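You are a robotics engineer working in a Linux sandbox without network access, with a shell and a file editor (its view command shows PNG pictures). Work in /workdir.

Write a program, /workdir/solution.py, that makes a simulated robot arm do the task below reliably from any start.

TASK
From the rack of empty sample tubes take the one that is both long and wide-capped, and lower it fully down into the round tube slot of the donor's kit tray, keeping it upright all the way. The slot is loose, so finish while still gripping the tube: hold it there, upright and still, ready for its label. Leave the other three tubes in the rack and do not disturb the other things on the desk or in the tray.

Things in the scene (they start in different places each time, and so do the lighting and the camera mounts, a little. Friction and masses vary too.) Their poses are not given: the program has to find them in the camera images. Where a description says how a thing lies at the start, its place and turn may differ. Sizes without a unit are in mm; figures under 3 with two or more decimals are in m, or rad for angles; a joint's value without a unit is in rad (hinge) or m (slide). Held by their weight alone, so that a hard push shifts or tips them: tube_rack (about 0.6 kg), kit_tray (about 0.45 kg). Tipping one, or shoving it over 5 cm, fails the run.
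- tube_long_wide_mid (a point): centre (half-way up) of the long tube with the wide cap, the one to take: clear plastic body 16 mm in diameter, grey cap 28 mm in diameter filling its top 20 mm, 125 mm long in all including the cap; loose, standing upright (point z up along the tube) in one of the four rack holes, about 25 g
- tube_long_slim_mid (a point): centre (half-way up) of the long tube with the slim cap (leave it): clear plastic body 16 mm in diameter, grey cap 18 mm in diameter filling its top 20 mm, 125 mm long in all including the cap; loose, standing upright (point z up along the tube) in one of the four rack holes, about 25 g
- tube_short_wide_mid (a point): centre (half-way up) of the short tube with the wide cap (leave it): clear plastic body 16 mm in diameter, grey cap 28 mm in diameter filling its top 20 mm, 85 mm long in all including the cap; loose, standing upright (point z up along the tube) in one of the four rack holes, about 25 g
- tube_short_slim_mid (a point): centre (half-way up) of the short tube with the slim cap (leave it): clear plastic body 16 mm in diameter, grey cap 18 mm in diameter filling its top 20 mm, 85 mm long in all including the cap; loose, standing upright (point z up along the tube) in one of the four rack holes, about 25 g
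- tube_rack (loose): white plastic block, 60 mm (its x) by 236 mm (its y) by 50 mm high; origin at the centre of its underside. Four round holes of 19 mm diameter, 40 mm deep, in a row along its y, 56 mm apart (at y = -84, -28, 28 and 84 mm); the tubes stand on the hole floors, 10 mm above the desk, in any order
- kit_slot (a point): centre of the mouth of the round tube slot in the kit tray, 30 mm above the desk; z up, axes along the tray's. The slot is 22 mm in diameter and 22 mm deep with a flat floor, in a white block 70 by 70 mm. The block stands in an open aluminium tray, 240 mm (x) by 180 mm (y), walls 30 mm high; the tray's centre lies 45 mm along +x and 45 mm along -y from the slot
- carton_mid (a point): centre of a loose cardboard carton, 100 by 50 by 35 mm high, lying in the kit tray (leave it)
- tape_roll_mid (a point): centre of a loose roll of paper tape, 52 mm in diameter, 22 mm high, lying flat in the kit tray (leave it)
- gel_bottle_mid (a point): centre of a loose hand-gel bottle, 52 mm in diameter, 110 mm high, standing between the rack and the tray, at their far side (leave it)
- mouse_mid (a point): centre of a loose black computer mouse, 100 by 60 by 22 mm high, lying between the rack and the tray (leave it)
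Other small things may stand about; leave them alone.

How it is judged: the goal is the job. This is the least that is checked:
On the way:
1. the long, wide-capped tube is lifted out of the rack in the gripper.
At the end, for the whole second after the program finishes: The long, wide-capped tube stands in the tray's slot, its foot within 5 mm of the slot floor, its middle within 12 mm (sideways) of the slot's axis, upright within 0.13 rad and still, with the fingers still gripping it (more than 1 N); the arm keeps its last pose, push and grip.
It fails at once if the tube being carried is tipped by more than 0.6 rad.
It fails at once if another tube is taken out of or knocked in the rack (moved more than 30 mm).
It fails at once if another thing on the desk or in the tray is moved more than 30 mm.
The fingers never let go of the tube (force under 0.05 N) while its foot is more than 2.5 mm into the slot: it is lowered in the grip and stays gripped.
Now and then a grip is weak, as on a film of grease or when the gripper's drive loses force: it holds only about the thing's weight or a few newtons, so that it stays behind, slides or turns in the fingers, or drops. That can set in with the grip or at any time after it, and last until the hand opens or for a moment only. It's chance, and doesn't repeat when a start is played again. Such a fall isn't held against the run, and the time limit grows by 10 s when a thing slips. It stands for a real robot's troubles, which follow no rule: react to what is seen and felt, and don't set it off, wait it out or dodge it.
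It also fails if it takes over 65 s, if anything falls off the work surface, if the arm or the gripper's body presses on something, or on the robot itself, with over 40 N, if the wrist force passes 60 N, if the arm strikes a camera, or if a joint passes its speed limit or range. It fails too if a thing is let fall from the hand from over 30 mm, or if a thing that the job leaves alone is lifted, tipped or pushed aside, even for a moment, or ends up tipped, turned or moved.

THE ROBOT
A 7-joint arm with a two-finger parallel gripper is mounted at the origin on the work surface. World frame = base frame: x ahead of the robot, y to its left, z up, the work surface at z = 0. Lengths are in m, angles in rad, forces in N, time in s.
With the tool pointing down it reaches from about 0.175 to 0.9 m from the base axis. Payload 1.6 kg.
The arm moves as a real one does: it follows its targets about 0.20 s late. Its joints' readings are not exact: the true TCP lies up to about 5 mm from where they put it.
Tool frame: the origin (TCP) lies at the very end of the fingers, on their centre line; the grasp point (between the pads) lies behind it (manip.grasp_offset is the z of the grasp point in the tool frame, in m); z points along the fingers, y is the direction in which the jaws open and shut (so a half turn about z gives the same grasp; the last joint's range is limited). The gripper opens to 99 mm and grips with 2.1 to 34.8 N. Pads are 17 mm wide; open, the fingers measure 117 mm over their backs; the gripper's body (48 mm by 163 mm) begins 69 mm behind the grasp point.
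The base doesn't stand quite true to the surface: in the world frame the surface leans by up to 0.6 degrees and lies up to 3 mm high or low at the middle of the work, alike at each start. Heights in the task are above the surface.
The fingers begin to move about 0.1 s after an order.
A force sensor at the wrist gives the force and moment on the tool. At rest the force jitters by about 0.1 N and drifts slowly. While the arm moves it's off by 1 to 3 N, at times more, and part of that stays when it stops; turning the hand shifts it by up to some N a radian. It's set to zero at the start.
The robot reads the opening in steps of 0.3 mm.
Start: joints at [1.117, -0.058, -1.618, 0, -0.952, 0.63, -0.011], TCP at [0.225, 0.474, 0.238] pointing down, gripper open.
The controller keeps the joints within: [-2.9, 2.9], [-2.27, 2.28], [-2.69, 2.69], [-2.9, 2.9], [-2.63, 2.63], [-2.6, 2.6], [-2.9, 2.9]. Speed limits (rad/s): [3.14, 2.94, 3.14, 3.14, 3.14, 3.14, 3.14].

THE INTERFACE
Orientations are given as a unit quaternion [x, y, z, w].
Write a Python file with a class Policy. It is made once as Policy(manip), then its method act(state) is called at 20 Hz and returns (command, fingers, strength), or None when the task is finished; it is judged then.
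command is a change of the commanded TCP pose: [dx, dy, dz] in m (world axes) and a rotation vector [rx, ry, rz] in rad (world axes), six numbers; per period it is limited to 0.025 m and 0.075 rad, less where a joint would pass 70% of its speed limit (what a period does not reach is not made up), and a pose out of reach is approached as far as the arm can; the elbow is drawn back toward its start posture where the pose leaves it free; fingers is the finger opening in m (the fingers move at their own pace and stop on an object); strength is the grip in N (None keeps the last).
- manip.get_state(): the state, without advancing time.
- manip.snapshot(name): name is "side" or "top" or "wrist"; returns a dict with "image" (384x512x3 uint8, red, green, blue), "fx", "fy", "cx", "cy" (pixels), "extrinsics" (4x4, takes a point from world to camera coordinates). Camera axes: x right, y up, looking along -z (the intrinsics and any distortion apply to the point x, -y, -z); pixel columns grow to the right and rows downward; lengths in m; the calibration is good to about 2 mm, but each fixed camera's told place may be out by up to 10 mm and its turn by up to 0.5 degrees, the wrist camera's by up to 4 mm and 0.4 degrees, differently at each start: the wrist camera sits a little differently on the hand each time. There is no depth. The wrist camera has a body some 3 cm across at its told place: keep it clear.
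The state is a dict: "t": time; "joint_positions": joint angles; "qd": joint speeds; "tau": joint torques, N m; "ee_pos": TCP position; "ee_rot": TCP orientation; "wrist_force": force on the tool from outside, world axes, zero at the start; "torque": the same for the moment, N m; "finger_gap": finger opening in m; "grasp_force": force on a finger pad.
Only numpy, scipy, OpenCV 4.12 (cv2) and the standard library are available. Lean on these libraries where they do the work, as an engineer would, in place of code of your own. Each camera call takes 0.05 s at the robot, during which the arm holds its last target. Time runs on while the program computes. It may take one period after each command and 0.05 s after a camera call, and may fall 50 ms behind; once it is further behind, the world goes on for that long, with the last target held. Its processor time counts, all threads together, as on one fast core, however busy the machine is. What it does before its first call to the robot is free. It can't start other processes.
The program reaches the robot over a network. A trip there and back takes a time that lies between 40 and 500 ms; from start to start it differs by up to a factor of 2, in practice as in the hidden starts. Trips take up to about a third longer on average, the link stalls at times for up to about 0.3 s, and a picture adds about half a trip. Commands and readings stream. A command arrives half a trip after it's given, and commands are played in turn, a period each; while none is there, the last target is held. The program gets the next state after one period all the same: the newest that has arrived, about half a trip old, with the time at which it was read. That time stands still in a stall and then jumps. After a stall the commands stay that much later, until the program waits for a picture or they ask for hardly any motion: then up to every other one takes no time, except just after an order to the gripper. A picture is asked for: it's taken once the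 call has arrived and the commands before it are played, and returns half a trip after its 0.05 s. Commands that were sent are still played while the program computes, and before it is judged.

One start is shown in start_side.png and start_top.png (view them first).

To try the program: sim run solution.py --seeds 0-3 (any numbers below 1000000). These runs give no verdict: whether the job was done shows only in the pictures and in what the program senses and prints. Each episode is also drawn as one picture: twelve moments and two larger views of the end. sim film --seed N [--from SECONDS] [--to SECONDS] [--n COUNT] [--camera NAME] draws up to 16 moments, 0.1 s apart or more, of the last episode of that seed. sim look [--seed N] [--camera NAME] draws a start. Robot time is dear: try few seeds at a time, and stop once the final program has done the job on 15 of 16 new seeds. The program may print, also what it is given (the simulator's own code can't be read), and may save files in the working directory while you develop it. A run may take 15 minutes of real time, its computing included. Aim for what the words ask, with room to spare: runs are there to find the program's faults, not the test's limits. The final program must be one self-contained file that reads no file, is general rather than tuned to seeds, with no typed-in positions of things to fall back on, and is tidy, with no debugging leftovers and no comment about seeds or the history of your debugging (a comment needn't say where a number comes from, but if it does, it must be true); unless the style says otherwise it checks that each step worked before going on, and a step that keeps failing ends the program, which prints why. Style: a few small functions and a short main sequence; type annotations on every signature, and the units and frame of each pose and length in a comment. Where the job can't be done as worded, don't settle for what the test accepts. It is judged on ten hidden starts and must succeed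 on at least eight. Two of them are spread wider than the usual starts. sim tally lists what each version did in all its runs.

View /workdir/start_side.png

View /workdir/start_top.png

```bash
cd /workdir; ls -la; sim --help; sim run --help; sim look --help; sim film --help; python -V; nproc
```

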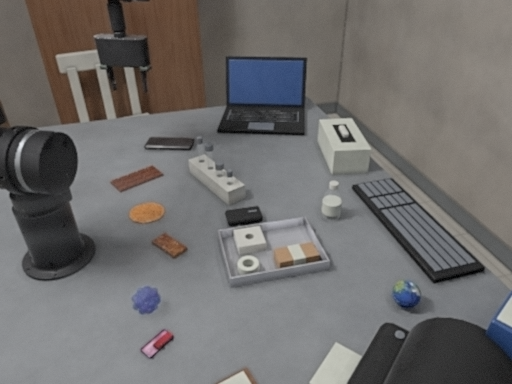

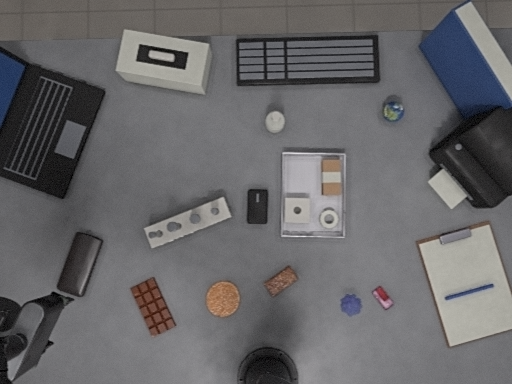

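```text
total 524
drwxr-xr-x  3 agent agent   4096 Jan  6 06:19 .
drwxr-xr-x 23 root  root    4096 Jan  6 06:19 ..
drwxr-xr-x  2 agent agent   4096 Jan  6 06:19 pics
-rw-r--r--  1 agent agent 250487 Jan  1  1970 start_side.png
-rw-r--r--  1 agent agent 270169 Jan  1  1970 start_top.png
usage: sim [-h] {run,look,film,tally} ...

positional arguments:
  {run,look,film,tally}

options:
  -h, --help            show this help message and exit
usage: sim run [-h] [--seeds SEEDS] [--film] program

positional arguments:
  program

options:
  -h, --help     show this help message and exit
  --seeds SEEDS
  --film
usage: sim look [-h] [--seed SEED] [--camera CAMERA]

options:
  -h, --help       show this help message and exit
  --seed SEED
  --camera CAMERA
usage: sim film [-h] [--seed SEED] [--from START] [--to STOP] [--n N]
                [--camera CAMERA]

options:
  -h, --help       show this help message and exit
  --seed SEED
  --from START
  --to STOP
  --n N
  --camera CAMERA
Python 3.13.15
4
```

```bash
cd /workdir; for s in 1 2 3 4 5 6; do sim look --seed $s --camera top; done; sim look --seed 1 --camera wrist; sim look --seed 1 --camera side; ls pics; sim tally
```

```text
picture: /workdir/pics/look_1.png
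picture: /workdir/pics/look_2.png
picture: /workdir/pics/look_3.png
picture: /workdir/pics/look_4.png
picture: /workdir/pics/look_5.png
picture: /workdir/pics/look_6.png
picture: /workdir/pics/look_7.png
picture: /workdir/pics/look_8.png
look_1.png
look_2.png
look_3.png
look_4.png
look_5.png
look_6.png
look_7.png
look_8.png
no runs yet
```

```bash
cd /workdir; python -c "
import cv2,numpy as np
im=[cv2.imread(f'pics/look_{i}.png') for i in range(1,9)]
print([i.shape for i in im])
cv2.imwrite('m.png',np.vstack([np.hstack(im[0:3]),np.hstack(im[3:6]),np.hstack(im[6:8]+[im[0]*0])]))"
```

View /workdir/m.png

```text
[(384, 512, 3), (384, 512, 3), (384, 512, 3), (384, 512, 3), (384, 512, 3), (384, 512, 3), (384, 512, 3), (384, 512, 3)]
```

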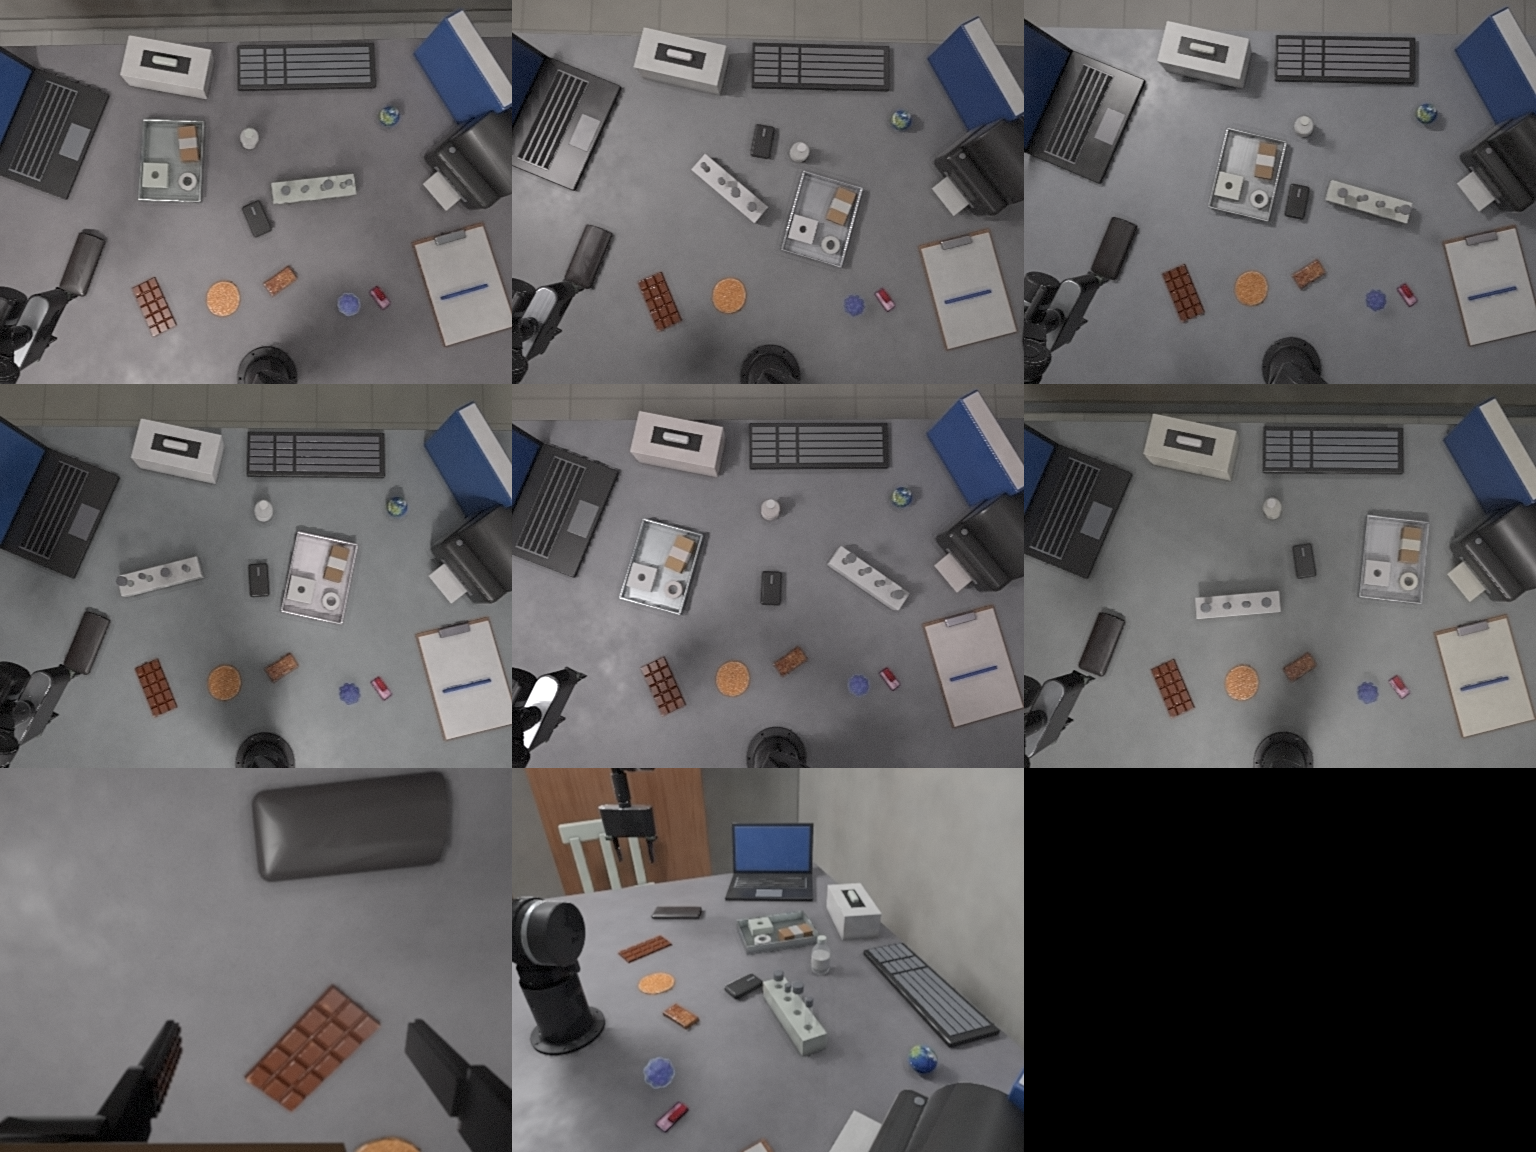

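```bash
cd /workdir; mkdir -p data; cat > probe.py <<'E'
import numpy as np, pickle, time, os
np.set_printoptions(precision=4,suppress=True)
class Policy:
    def __init__(s,m):
        s.m=m
        print([a for a in dir(m) if not a.startswith('_')], m.grasp_offset)
    def act(s,st):
        print(st)
        d={'st':st}
        for n in ('top','side','wrist'):
            d[n]=s.m.snapshot(n)
            print(n,{k:v for k,v in d[n].items() if k!='image'}, np.linalg.inv(d[n]['extrinsics']), s.m.get_state()['t'])
        pickle.dump(d,open(f'data/p{time.time():.3f}.pkl','wb'))
        return None
E
sim run probe.py --seeds 0-1; ls data
```

```text
seed 0: ran (2.23 s)
  peaks (forces smoothed over 0.04 s; joint_speed as a share of its limit): {'wrist_N': 0.02, 'joint_speed': 0.0}
  printed:
    ['MotionError', 'get_state', 'grasp_offset', 'snapshot'] -0.0115
    {'t': 0.0, 'joint_positions': array([ 1.1167, -0.0576, -1.6177,  0.0001, -0.9519,  0.6297, -0.0112]), 'qd': array([-0.0008, -0.0004, -0.001 , -0.0001,  0.0011,  0.001 , -0.0001]), 'tau': array([ -0.0411, -20.8375,  22.3449,  -0.5653,   1.4676,   0.0128,
             0.0315]), 'ee_pos': array([0.2249, 0.4743, 0.2385]), 'ee_rot': array([-0.5345,  0.8451, -0.    , -0.0001]), 'wrist_force': array([0., 0., 0.]), 'torque': array([-0.0039, -0.0025, -0.0059]), 'grasp_force': 0.0, 'finger_gap': 0.098988}
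    top {'fx': 414.9747310680149, 'fy': 414.9747310680149, 'cx': 256.972252290203, 'cy': 188.43734042875425, 'extrinsics': array([[-0.0102, -0.9999, -0.0064,  0.0166],
           [ 0.9965, -0.0107,  0.0824, -0.5401],
           [-0.0824, -0.0055,  0.9966, -1.1703],
           [ 0.    ,  0.    ,  0.    ,  1.    ]])} [[-0.0102  0.9965 -0.0824  0.442 ]
     [-0.9999 -0.0107 -0.0055  0.0044]
     [-0.0064  0.0824  0.9966  1.2108]
     [ 0.      0.      0.      1.    ]] 0.2167
    side {'fx': 420.82337659817387, 'fy': 420.82337659817387, 'cx': 258.1129404060091, 'cy': 192.06804348522505, 'extrinsics': array([[ 0.9596, -0.2813,  0.0031, -0.5097],
           [ 0.1496,  0.5196,  0.8412, -0.1453],
           [-0.2383, -0.8068,  0.5407, -1.0409],
           [ 0.    ,  0.    ,  0.    ,  1.    ]])} [[ 0.9596  0.1496 -0.2383  0.2628]
     [-0.2813  0.5196 -0.8068 -0.9077]
     [ 0.0031  0.8412  0.5407  0.6866]
     [ 0.      0.      0.      1.    ]] 0.5333
    wrist {'fx': 375.28849231447333, 'fy': 375.28849231447333, 'cx': 258.9127671887195, 'cy': 190.95698160133477, 'extrinsics': array([[ 0.9035, -0.4286,  0.0002,  0.0178],
           [ 0.4092,  0.8625, -0.2977, -0.4626],
           [ 0.1274,  0.269 ,  0.9547, -0.5505],
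           [ 0.    ,  0.    ,  0.    ,  1.    ]])} [[ 0.9035  0.4092  0.1274  0.2433]
     [-0.4286  0.8625  0.269   0.5547]
     [ 0.0002 -0.2977  0.9547  0.3879]
     [ 0.      0.      0.      1.    ]] 0.8583
seed 1: ran (2.06 s)
  peaks (forces smoothed over 0.04 s; joint_speed as a share of its limit): {'wrist_N': 0.02, 'joint_speed': 0.0}
  printed:
    ['MotionError', 'get_state', 'grasp_offset', 'snapshot'] -0.0115
    {'t': 0.0, 'joint_positions': array([ 1.1167, -0.0576, -1.6177,  0.    , -0.9519,  0.6298, -0.0113]), 'qd': array([-0.0007, -0.0001,  0.0006,  0.0006,  0.0012,  0.0004,  0.0001]), 'tau': array([ -0.0365, -20.8033,  22.3613,  -0.5246,   1.498 ,   0.0259,
             0.0309]), 'ee_pos': array([0.2249, 0.4743, 0.2384]), 'ee_rot': array([-0.5346,  0.8451, -0.0001, -0.0001]), 'wrist_force': array([0., 0., 0.]), 'torque': array([ 0.0058, -0.0133,  0.0039]), 'grasp_force': 0.0, 'finger_gap': 0.098988}
    top {'fx': 414.9747310680149, 'fy': 414.9747310680149, 'cx': 256.972252290203, 'cy': 188.43734042875425, 'extrinsics': array([[-0.0203, -0.9997, -0.0122,  0.0395],
           [ 0.9956, -0.0213,  0.0913, -0.5286],
           [-0.0915, -0.0103,  0.9958, -1.1858],
           [ 0.    ,  0.    ,  0.    ,  1.    ]])} [[-0.0203  0.9956 -0.0915  0.4186]
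     [-0.9997 -0.0213 -0.0103  0.016 ]
     [-0.0122  0.0913  0.9958  1.2294]
     [ 0.      0.      0.      1.    ]] 0.175
    side {'fx': 420.82337659817387, 'fy': 420.82337659817387, 'cx': 258.1129404060091, 'cy': 192.06804348522505, 'extrinsics': array([[ 0.9534, -0.3008, -0.0253, -0.5009],
           [ 0.1868,  0.5219,  0.8323, -0.1674],
           [-0.2371, -0.7982,  0.5538, -1.0402],
           [ 0.    ,  0.    ,  0.    ,  1.    ]])} [[ 0.9534  0.1868 -0.2371  0.2621]
     [-0.3008  0.5219 -0.7982 -0.8936]
     [-0.0253  0.8323  0.5538  0.7027]
     [ 0.      0.      0.      1.    ]] 0.4417
    wrist {'fx': 375.28849231447333, 'fy': 375.28849231447333, 'cx': 258.9127671887195, 'cy': 190.95698160133477, 'extrinsics': array([[ 0.9035, -0.4286,  0.0002,  0.0178],
           [ 0.4092,  0.8625, -0.2977, -0.4626],
           [ 0.1274,  0.269 ,  0.9547, -0.5505],
           [ 0.    ,  0.    ,  0.    ,  1.    ]])} [[ 0.9035  0.4092  0.1274  0.2433]
     [-0.4286  0.8625  0.269   0.5547]
     [ 0.0002 -0.2977  0.9547  0.3879]
     [ 0.      0.      0.      1.    ]] 0.6917
2 run
p1799216443.600.pkl
p1799216446.561.pkl
```

```bash
cd /workdir; mkdir -p looks; for i in 1 2 3 4 5 6; do cp pics/look_$i.png looks/t$i.png; done; cp start_top.png looks/t0.png; for s in $(seq 7 29); do f=$(sim look --seed $s --camera top | sed 's/picture: //'); cp $f looks/t$s.png; done
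python -c "
import cv2,numpy as np
im=[cv2.imread(f'looks/t{i}.png')[60:300,70:470] for i in range(6,30)]
cv2.imwrite('m.png',np.vstack([np.hstack(im[i:i+4]) for i in range(0,24,4)]))"; sim tally
```

View /workdir/m.png

```text
version 1, probe.py: 2 runs, on seeds 0-1; peak wrist force 0 N, highest fall 0 mm, largest shift of a thing to be left alone 0 mm
The program as it stands hasn't run.
```

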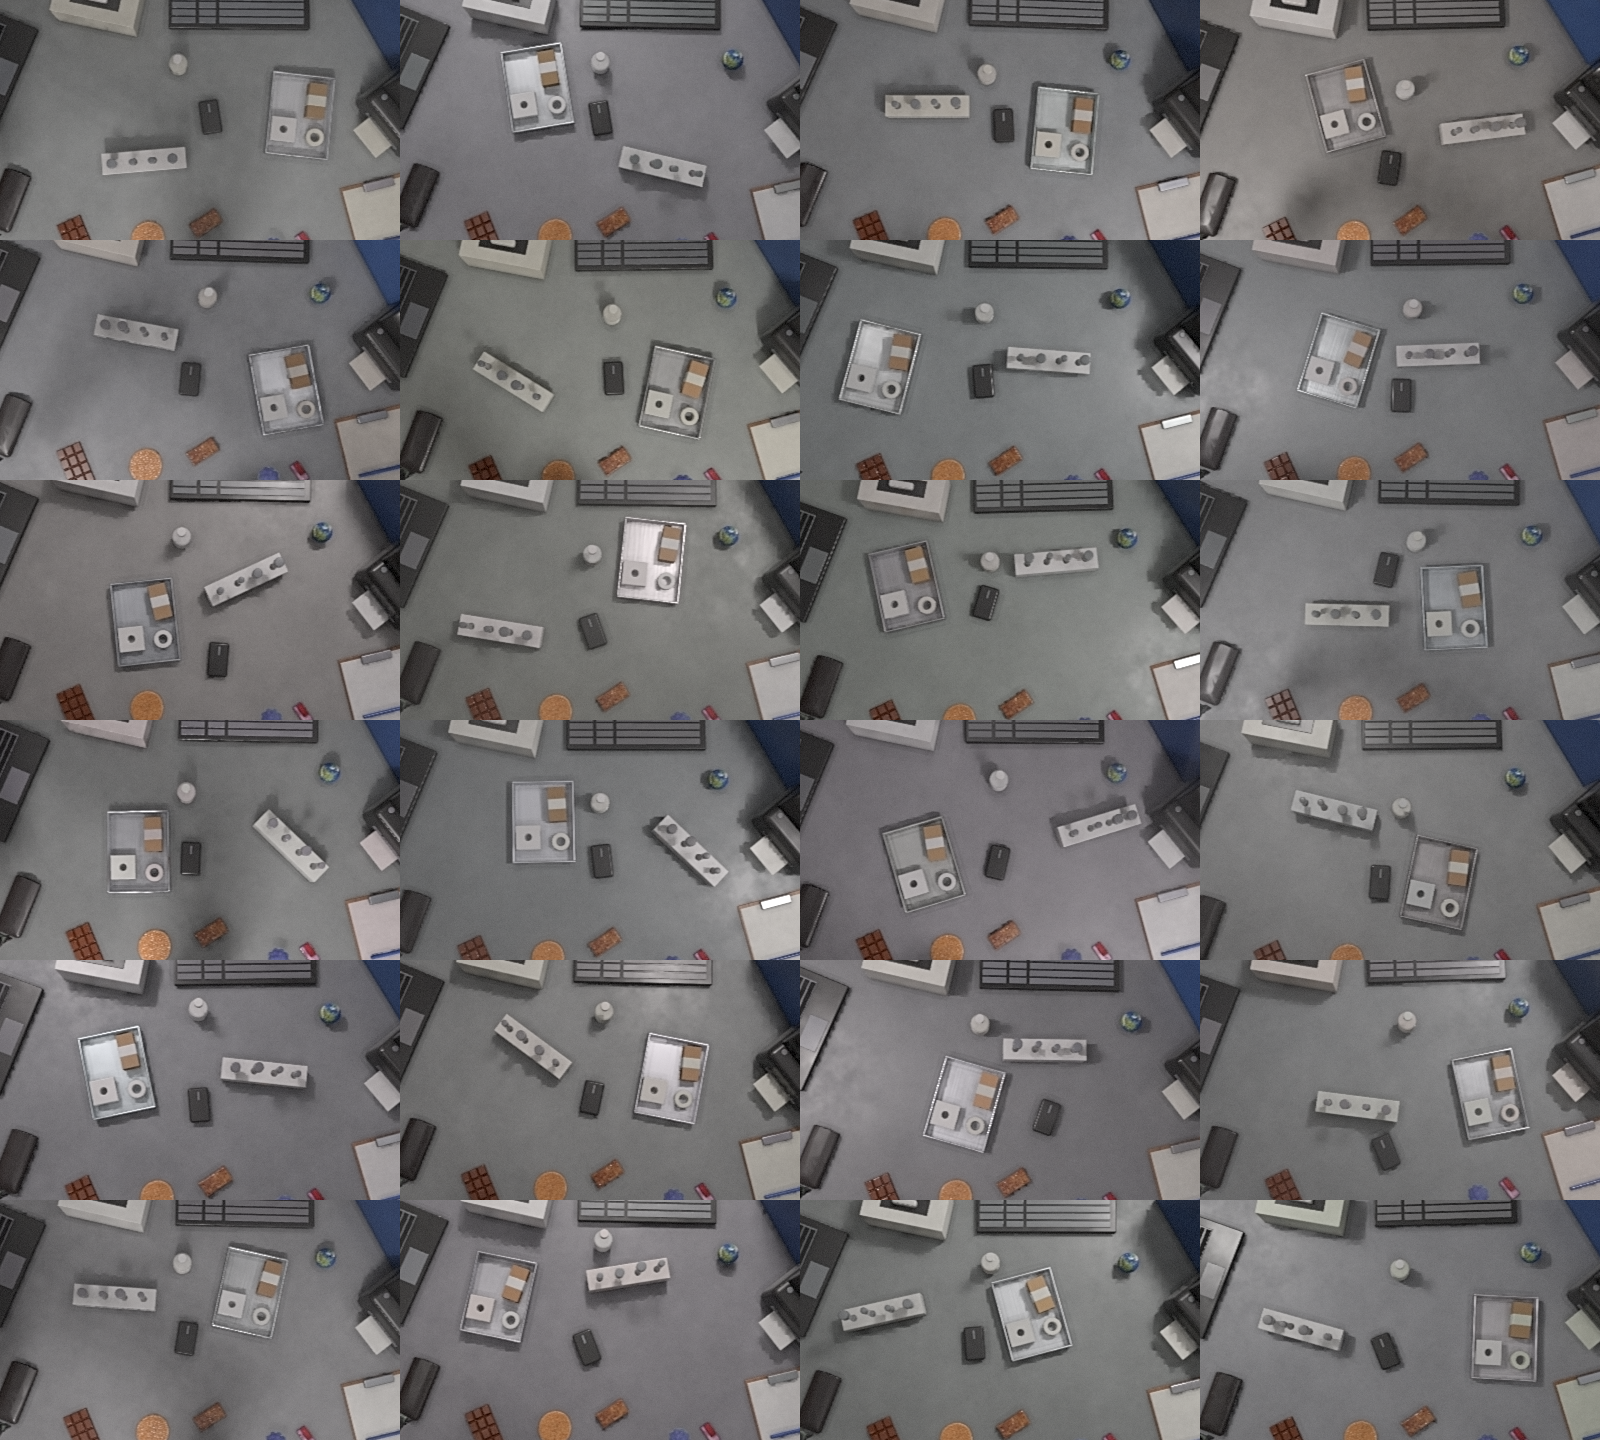

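```bash
cd /workdir; cat > vis.py <<'E'
from __future__ import annotations
import cv2, numpy as np
from scipy.spatial.transform import Rotation
from scipy import optimize, ndimage
Array=np.ndarray
class View:
    def __init__(s,shot):
        s.rgb=shot['image']
        s.log=np.log(cv2.cvtColor(s.rgb,cv2.COLOR_RGB2GRAY).astype(np.float32)+8)
        s.f=np.array([shot['fx'],shot['fy']]); s.c=np.array([shot['cx'],shot['cy']])
        T=np.diag([1.,-1,-1,1])@np.asarray(shot['extrinsics'])
        s.R=T[:3,:3]; s.eye=-s.R.T@T[:3,3]
    def project(s,p):
        q=(p-s.eye)@s.R.T
        return q[...,:2]/q[...,2:]*s.f+s.c
    def sample(s,p,img=None):
        uv=s.project(p).astype(np.float32); sh=uv.shape[:-1]
        uv=uv.reshape(-1,sh[-1],2)
        o=cv2.remap(s.log if img is None else img,uv,None,cv2.INTER_LINEAR,borderMode=cv2.BORDER_REPLICATE)
        return o.reshape(sh+o.shape[2:])
    def hit(s,uv,z):
        d=np.append((np.asarray(uv)-s.c)/s.f,1)@s.R
        return s.eye+d*(z-s.eye[2])/d[2]
def grid(c,half,step,z,yaw=0):
    a=np.arange(-round(half[0]/step),round(half[0]/step)+1)*step; b=np.arange(-round(half[1]/step),round(half[1]/step)+1)*step
    A,B=np.meshgrid(a,b,indexing='ij'); cs,sn=np.cos(yaw),np.sin(yaw)
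    return np.stack([c[0]+cs*A-sn*B,c[1]+sn*A+cs*B,np.full_like(A,z)],-1)
def find_rack(v):
    step=.004
    G=grid((.5,0),(.42,.62),step,.05); im=v.sample(G)
    best=(-9,)
    for yaw in np.radians(np.arange(-90,90,3)):
        T=grid((0,0),(.14,.14),step,0,-yaw); x,y=abs(T[...,0]),abs(T[...,1])
        d=np.maximum(x-.03,y-.118)
        inner=(d<-.001)&(d>-.011); outer=(d>.001)&(d<.013)
        parts=[(y<.118)&(T[...,0]*sx>.015)&(T[...,1]*sy>0) for sx in(-1,1) for sy in(-1,1)]+[(T[...,1]*sy>.1)&(x<.03) for sy in(-1,1)]
        r=[]
        for p in parts:
            k=(p&inner)/(p&inner).sum()-(p&outer)/(p&outer).sum()
            r.append(cv2.filter2D(im,-1,k.astype(np.float32)))
        r=np.array(r); sc=np.minimum(r,.35).mean(0)+r.min(0)*.5
        i=np.unravel_index(sc.argmax(),sc.shape)
        if sc[i]>best[0]: best=(sc[i],G[i],yaw,sc)
    return best
def find_slot(v):
    step=.002
    G=grid((.5,0),(.42,.62),step,.03); im=v.sample(G)
    r=np.linalg.norm(grid((0,0),(.032,.032),step,0)[...,:2],axis=-1)
    ring=((r>.016)&(r<.032)); core=r<.008
    sm=cv2.GaussianBlur(im,(0,0),1)
    lo=cv2.erode(sm,ring.astype(np.uint8)); hi=cv2.dilate(sm,ring.astype(np.uint8))
    sc=lo-cv2.filter2D(im,-1,(core/core.sum()).astype(np.float32))-.5*(hi-lo)
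    i=np.unravel_index(sc.argmax(),sc.shape)
    s2=sc.copy(); s2[np.linalg.norm(G-G[i],axis=-1)<.03]=-9
    return sc[i],G[i],s2.max()
E
cat > t1.py <<'E'
from vis import *
import pickle,glob,time
shot=pickle.load(open(sorted(glob.glob('data/p*'))[0],'rb'))['top']
out=[]
for n in range(30):
    im=cv2.imread(f'looks/t{n}.png'); shot['image']=im[...,::-1].copy(); v=View(shot)
    t=time.process_time(); s,p,yaw,sc=find_rack(v); t1=time.process_time(); s2,q,s3=find_slot(v)
    print(n,round(s,2),p.round(3),round(np.degrees(yaw)),'|',round(s2,2),round(s3,2),q.round(3),round(t1-t,2),round(time.process_time()-t1,2))
    c=grid(p,(.03,.118),.002,.05,yaw); c=np.array([c[0,0],c[0,-1],c[-1,-1],c[-1,0]])
    cv2.polylines(im,[v.project(c).round().astype(np.int32)],True,(0,0,255)); cv2.circle(im,v.project(q).round().astype(int),7,(0,255,0))
    out.append(im[70:270,110:430])
cv2.imwrite('m.png',np.vstack([np.hstack(out[i:i+5]) for i in range(0,30,5)]))
E
python t1.py
```

View /workdir/m.png

```text
0 0.51 [0.436 0.232 0.05 ] 21 | 0.67 0.57 [ 0.464 -0.086  0.03 ] 5.65 0.3
1 0.57 [ 0.524 -0.132  0.05 ] 6 | 0.62 0.12 [0.576 0.326 0.03 ] 6.03 0.28
2 0.55 [0.532 0.144 0.05 ] -42 | 1.15 0.06 [ 0.41  -0.066  0.03 ] 7.58 0.18
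3 0.5 [ 0.88  -0.228  0.05 ] -3 | 0.86 0.04 [0.542 0.18  0.03 ] 5.87 0.18
4 0.42 [ 0.848 -0.212  0.05 ] -3 | 0.82 0.51 [ 0.476 -0.098  0.03 ] 5.16 0.15
5 0.53 [ 0.504 -0.256  0.05 ] -36 | 0.79 0.35 [0.524 0.4   0.03 ] 5.04 0.12
6 0.46 [ 0.86  -0.196  0.05 ] -3 | 0.73 0.11 [ 0.522 -0.25   0.03 ] 5.02 0.13
7 0.5 [ 0.416 -0.18   0.05 ] -15 | 0.91 0.02 [0.604 0.212 0.03 ] 4.98 0.12
8 0.5 [0.596 0.2   0.05 ] -3 | 1.09 -0.01 [ 0.48  -0.146  0.03 ] 5.35 0.17
9 0.54 [ 0.52  -0.244  0.05 ] 6 | 0.83 0.06 [0.546 0.182 0.03 ] 5.54 0.15
10 0.49 [0.636 0.176 0.05 ] -12 | 0.66 0.15 [ 0.412 -0.218  0.03 ] 6.47 0.15
11 0.53 [0.496 0.24  0.05 ] -33 | 0.88 -0.01 [ 0.422 -0.176  0.03 ] 6.79 0.28
12 0.51 [ 0.864 -0.192  0.05 ] -3 | 1.07 0.1 [0.51  0.394 0.03 ] 5.89 0.13
13 0.47 [ 0.564 -0.116  0.05 ] 3 | 0.64 0.07 [0.528 0.226 0.03 ] 6.01 0.16
14 0.43 [ 0.608 -0.144  0.05 ] 24 | 0.88 0.15 [0.446 0.192 0.03 ] 6.09 0.2
15 0.54 [0.468 0.276 0.05 ] -9 | 0.71 -0.01 [ 0.632 -0.114  0.03 ] 6.19 0.12
16 0.48 [ 0.856 -0.204  0.05 ] 0 | 0.81 -0.01 [0.548 0.298 0.03 ] 6.06 0.15
17 0.46 [0.512 0.144 0.05 ] -3 | 0.69 0.02 [ 0.482 -0.12   0.03 ] 6.95 0.19
18 0.5 [ 0.528 -0.268  0.05 ] -48 | 0.96 0.18 [0.478 0.216 0.03 ] 5.5 0.22
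19 0.43 [ 0.86  -0.184  0.05 ] -3 | 0.72 0.19 [0.566 0.2   0.03 ] 5.58 0.11
20 0.48 [ 0.88 -0.18  0.05] -3 | 1.04 -0.02 [0.432 0.244 0.03 ] 5.46 0.16
21 0.45 [ 0.864 -0.172  0.05 ] 0 | 0.89 0.08 [ 0.398 -0.064  0.03 ] 6.05 0.14
22 0.53 [ 0.572 -0.192  0.05 ] -6 | 0.99 0.09 [0.528 0.272 0.03 ] 5.59 0.19
23 0.49 [0.656 0.184 0.05 ] -39 | 0.79 0.05 [ 0.522 -0.166  0.03 ] 5.25 0.11
24 0.54 [ 0.636 -0.14   0.05 ] -3 | 0.93 0.12 [0.456 0.152 0.03 ] 5.37 0.14
25 0.52 [0.48  0.116 0.05 ] -9 | 0.7 0.08 [ 0.458 -0.232  0.03 ] 5.99 0.13
26 0.53 [0.624 0.236 0.05 ] -6 | 0.63 0.24 [ 0.598 -0.102  0.03 ] 5.49 0.13
27 0.48 [ 0.684 -0.092  0.05 ] 9 | 1.01 0.06 [0.598 0.34  0.03 ] 6.08 0.15
28 0.52 [0.584 0.328 0.05 ] 12 | 1.01 0.18 [ 0.516 -0.068  0.03 ] 5.66 0.22
29 0.46 [0.532 0.28  0.05 ] -18 | 0.95 0.15 [ 0.454 -0.26   0.03 ] 5.56 0.12
```

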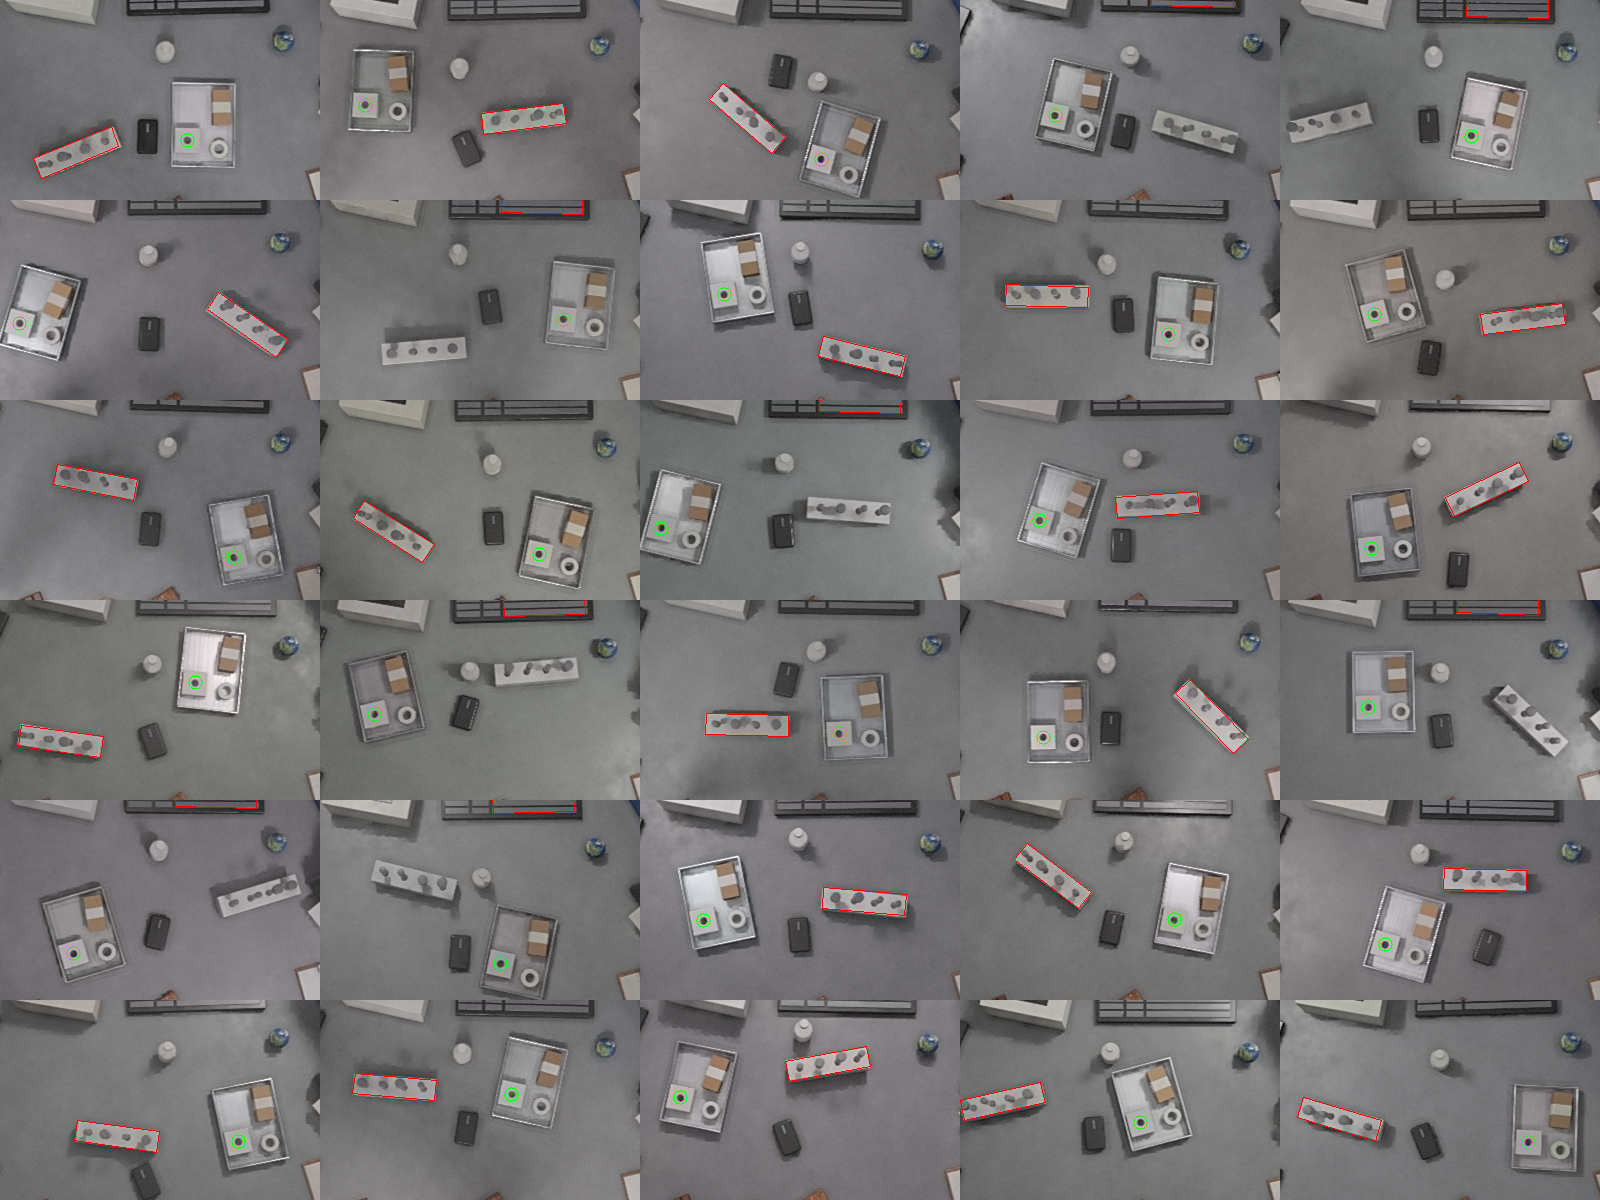

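```bash
cd /workdir; python - <<'E'
s=open('vis.py').read()
a=s.index('def find_rack'); 
s=s[:a]+'''def find_rack(v):
    step=.004
    desk=float(np.median(v.log)); img=np.maximum(v.log,desk)
    best=(-9,)
    for yaw in np.radians(np.arange(-90,90,4)):
        G=grid((.5,0),(.6,.6),step,.05,yaw); im=v.sample(G,img)
        side=cv2.blur(im,(29,2)); end=cv2.blur(im,(2,13))
        sh=lambda a,i,j: np.roll(a,(-i,-j),(0,1))
        r=[sh(side,6*s,j)-sh(side,10*s,j) for s in(-1,1) for j in(-14,14)]+[sh(end,0,28*s)-sh(end,0,32*s) for s in(-1,1)]
        r=np.array(r); sc=np.minimum(r,.35).mean(0)+r.min(0)
        i=np.unravel_index(sc.argmax(),sc.shape)
        if sc[i]>best[0]: best=(sc[i],G[i],yaw,sc[np.linalg.norm(G-G[i],axis=-1)>.1].max())
    return best
def find_slot(v):
    step=.002
    G=grid((.5,0),(.42,.62),step,.03); im=v.sample(G)
    r=np.linalg.norm(grid((0,0),(.032,.032),step,0)[...,:2],axis=-1)
    ring=((r>.016)&(r<.032)); core=r<.008
    sm=cv2.GaussianBlur(im,(0,0),1)
    lo=cv2.erode(sm,ring.astype(np.uint8)); hi=cv2.dilate(sm,ring.astype(np.uint8))
    sc=lo-cv2.filter2D(im,-1,(core/core.sum()).astype(np.float32))-2*(hi-lo)
    i=np.unravel_index(sc.argmax(),sc.shape)
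    s2=sc.copy(); s2[np.linalg.norm(G-G[i],axis=-1)<.03]=-9
    return sc[i],G[i],s2.max(), G[np.unravel_index(s2.argmax(),sc.shape)]
'''
open('vis.py','w').write(s)
E
sed -i 's/s2,q,s3=/s2,q,s3,q2=/; s/print(n,round(s,2),/print(n,round(s,2),round(sc,2),/; s/q.round(3),/q.round(3),(q2-q).round(2),/' t1.py; python t1.py
```

```text
0 0.58 0.16 [0.436 0.233 0.05 ] 22 | 0.62 0.34 [ 0.464 -0.086  0.03 ] [-0.36  0.71  0.  ] 0.57 0.18
1 0.66 0.24 [ 0.526 -0.13   0.05 ] 6 | 0.53 -0.06 [0.576 0.326 0.03 ] [-0.17  0.29  0.  ] 0.49 0.2
2 0.63 0.16 [0.535 0.141 0.05 ] -42 | 1.05 -0.05 [ 0.41  -0.066  0.03 ] [-0.27 -0.55  0.  ] 0.46 0.11
3 0.44 0.42 [ 0.488 -0.219  0.05 ] -18 | 0.77 -0.06 [0.542 0.18  0.03 ] [-0.2 -0.8  0. ] 0.44 0.11
4 0.45 0.14 [0.856 0.27  0.05 ] -14 | 0.75 -0.05 [ 0.476 -0.098  0.03 ] [-0.33 -0.52  0.  ] 0.44 0.12
5 0.62 0.15 [ 0.509 -0.255  0.05 ] -38 | 0.73 0.2 [0.524 0.4   0.03 ] [-0.4   0.22  0.  ] 0.48 0.13
6 0.57 0.15 [0.438 0.158 0.05 ] 2 | 0.66 -0.04 [ 0.522 -0.25   0.03 ] [-0.39 -0.37  0.  ] 0.6 0.15
7 0.62 0.43 [ 0.418 -0.181  0.05 ] -14 | 0.86 -0.06 [0.604 0.212 0.03 ] [-0.52 -0.81  0.  ] 0.48 0.11
8 0.63 0.17 [0.599 0.201 0.05 ] -2 | 1.01 -0.04 [ 0.48  -0.146  0.03 ] [-0.34 -0.46  0.  ] 0.57 0.14
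9 0.55 0.17 [0.856 0.303 0.05 ] -14 | 0.73 -0.05 [0.546 0.182 0.03 ] [-0.47  0.34  0.  ] 0.43 0.11
10 0.45 0.39 [0.639 0.176 0.05 ] -14 | 0.56 0.07 [ 0.412 -0.218  0.03 ] [0.51 0.44 0.  ] 0.41 0.11
11 0.46 0.15 [0.496 0.244 0.05 ] -34 | 0.8 -0.04 [ 0.422 -0.176  0.03 ] [-0.12 -0.44  0.  ] 0.4 0.11
12 0.44 0.16 [ 0.549 -0.146  0.05 ] -6 | 0.98 -0.06 [0.51  0.394 0.03 ] [-0.43 -0.67  0.  ] 0.52 0.11
13 0.49 0.15 [ 0.568 -0.118  0.05 ] 2 | 0.57 -0.06 [0.528 0.226 0.03 ] [-0.34 -0.85  0.  ] 0.57 0.15
14 0.48 0.15 [ 0.609 -0.141  0.05 ] 22 | 0.82 0.06 [0.446 0.192 0.03 ] [0.47 0.04 0.  ] 0.54 0.11
15 0.58 0.34 [0.472 0.281 0.05 ] -10 | 0.65 -0.05 [ 0.632 -0.114  0.03 ] [-0.47 -0.51  0.  ] 0.44 0.11
16 0.54 0.19 [ 0.663 -0.172  0.05 ] 6 | 0.74 -0.06 [0.548 0.298 0.03 ] [-0.47 -0.55  0.  ] 0.43 0.11
17 0.57 0.21 [0.513 0.144 0.05 ] -2 | 0.61 -0.06 [ 0.482 -0.12   0.03 ] [0.   0.74 0.  ] 0.44 0.11
18 0.7 0.18 [ 0.532 -0.269  0.05 ] -46 | 0.86 -0.05 [0.478 0.216 0.03 ] [-0.4  -0.43  0.  ] 0.42 0.11
19 0.57 0.13 [ 0.518 -0.266  0.05 ] -46 | 0.67 -0.06 [0.566 0.2   0.03 ] [-0.38 -0.82  0.  ] 0.43 0.11
20 0.59 0.18 [ 0.589 -0.291  0.05 ] 14 | 0.98 -0.06 [0.432 0.244 0.03 ] [-0.26 -0.84  0.  ] 0.43 0.11
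21 0.5 0.31 [0.644 0.182 0.05 ] -14 | 0.8 -0.06 [ 0.398 -0.064  0.03 ] [-0.32 -0.35  0.  ] 0.5 0.11
22 0.72 0.38 [ 0.572 -0.193  0.05 ] -6 | 0.91 -0.06 [0.528 0.272 0.03 ] [-0.27 -0.79  0.  ] 0.46 0.11
23 0.63 0.18 [0.66  0.185 0.05 ] -38 | 0.74 -0.06 [ 0.522 -0.166  0.03 ] [-0.33 -0.44  0.  ] 0.45 0.11
24 0.58 0.17 [ 0.639 -0.137  0.05 ] -2 | 0.86 0.06 [0.456 0.152 0.03 ] [-0.38 -0.77  0.  ] 0.49 0.11
25 0.62 0.4 [0.48  0.117 0.05 ] -10 | 0.62 -0.05 [ 0.458 -0.232  0.03 ] [-0.13 -0.24  0.  ] 0.43 0.1
26 0.55 0.29 [0.626 0.24  0.05 ] -6 | 0.54 -0.05 [ 0.598 -0.102  0.03 ] [-0.44 -0.4   0.  ] 0.42 0.11
27 0.61 0.2 [ 0.686 -0.089  0.05 ] 6 | 0.96 -0.07 [0.598 0.34  0.03 ] [ 0.02 -0.67  0.  ] 0.44 0.12
28 0.47 0.24 [0.586 0.335 0.05 ] 14 | 0.92 0.14 [ 0.516 -0.068  0.03 ] [-0.44 -0.55  0.  ] 0.43 0.11
29 0.54 0.27 [0.536 0.279 0.05 ] -18 | 0.86 -0.06 [ 0.454 -0.26   0.03 ] [0.26 0.02 0.  ] 0.43 0.11
```

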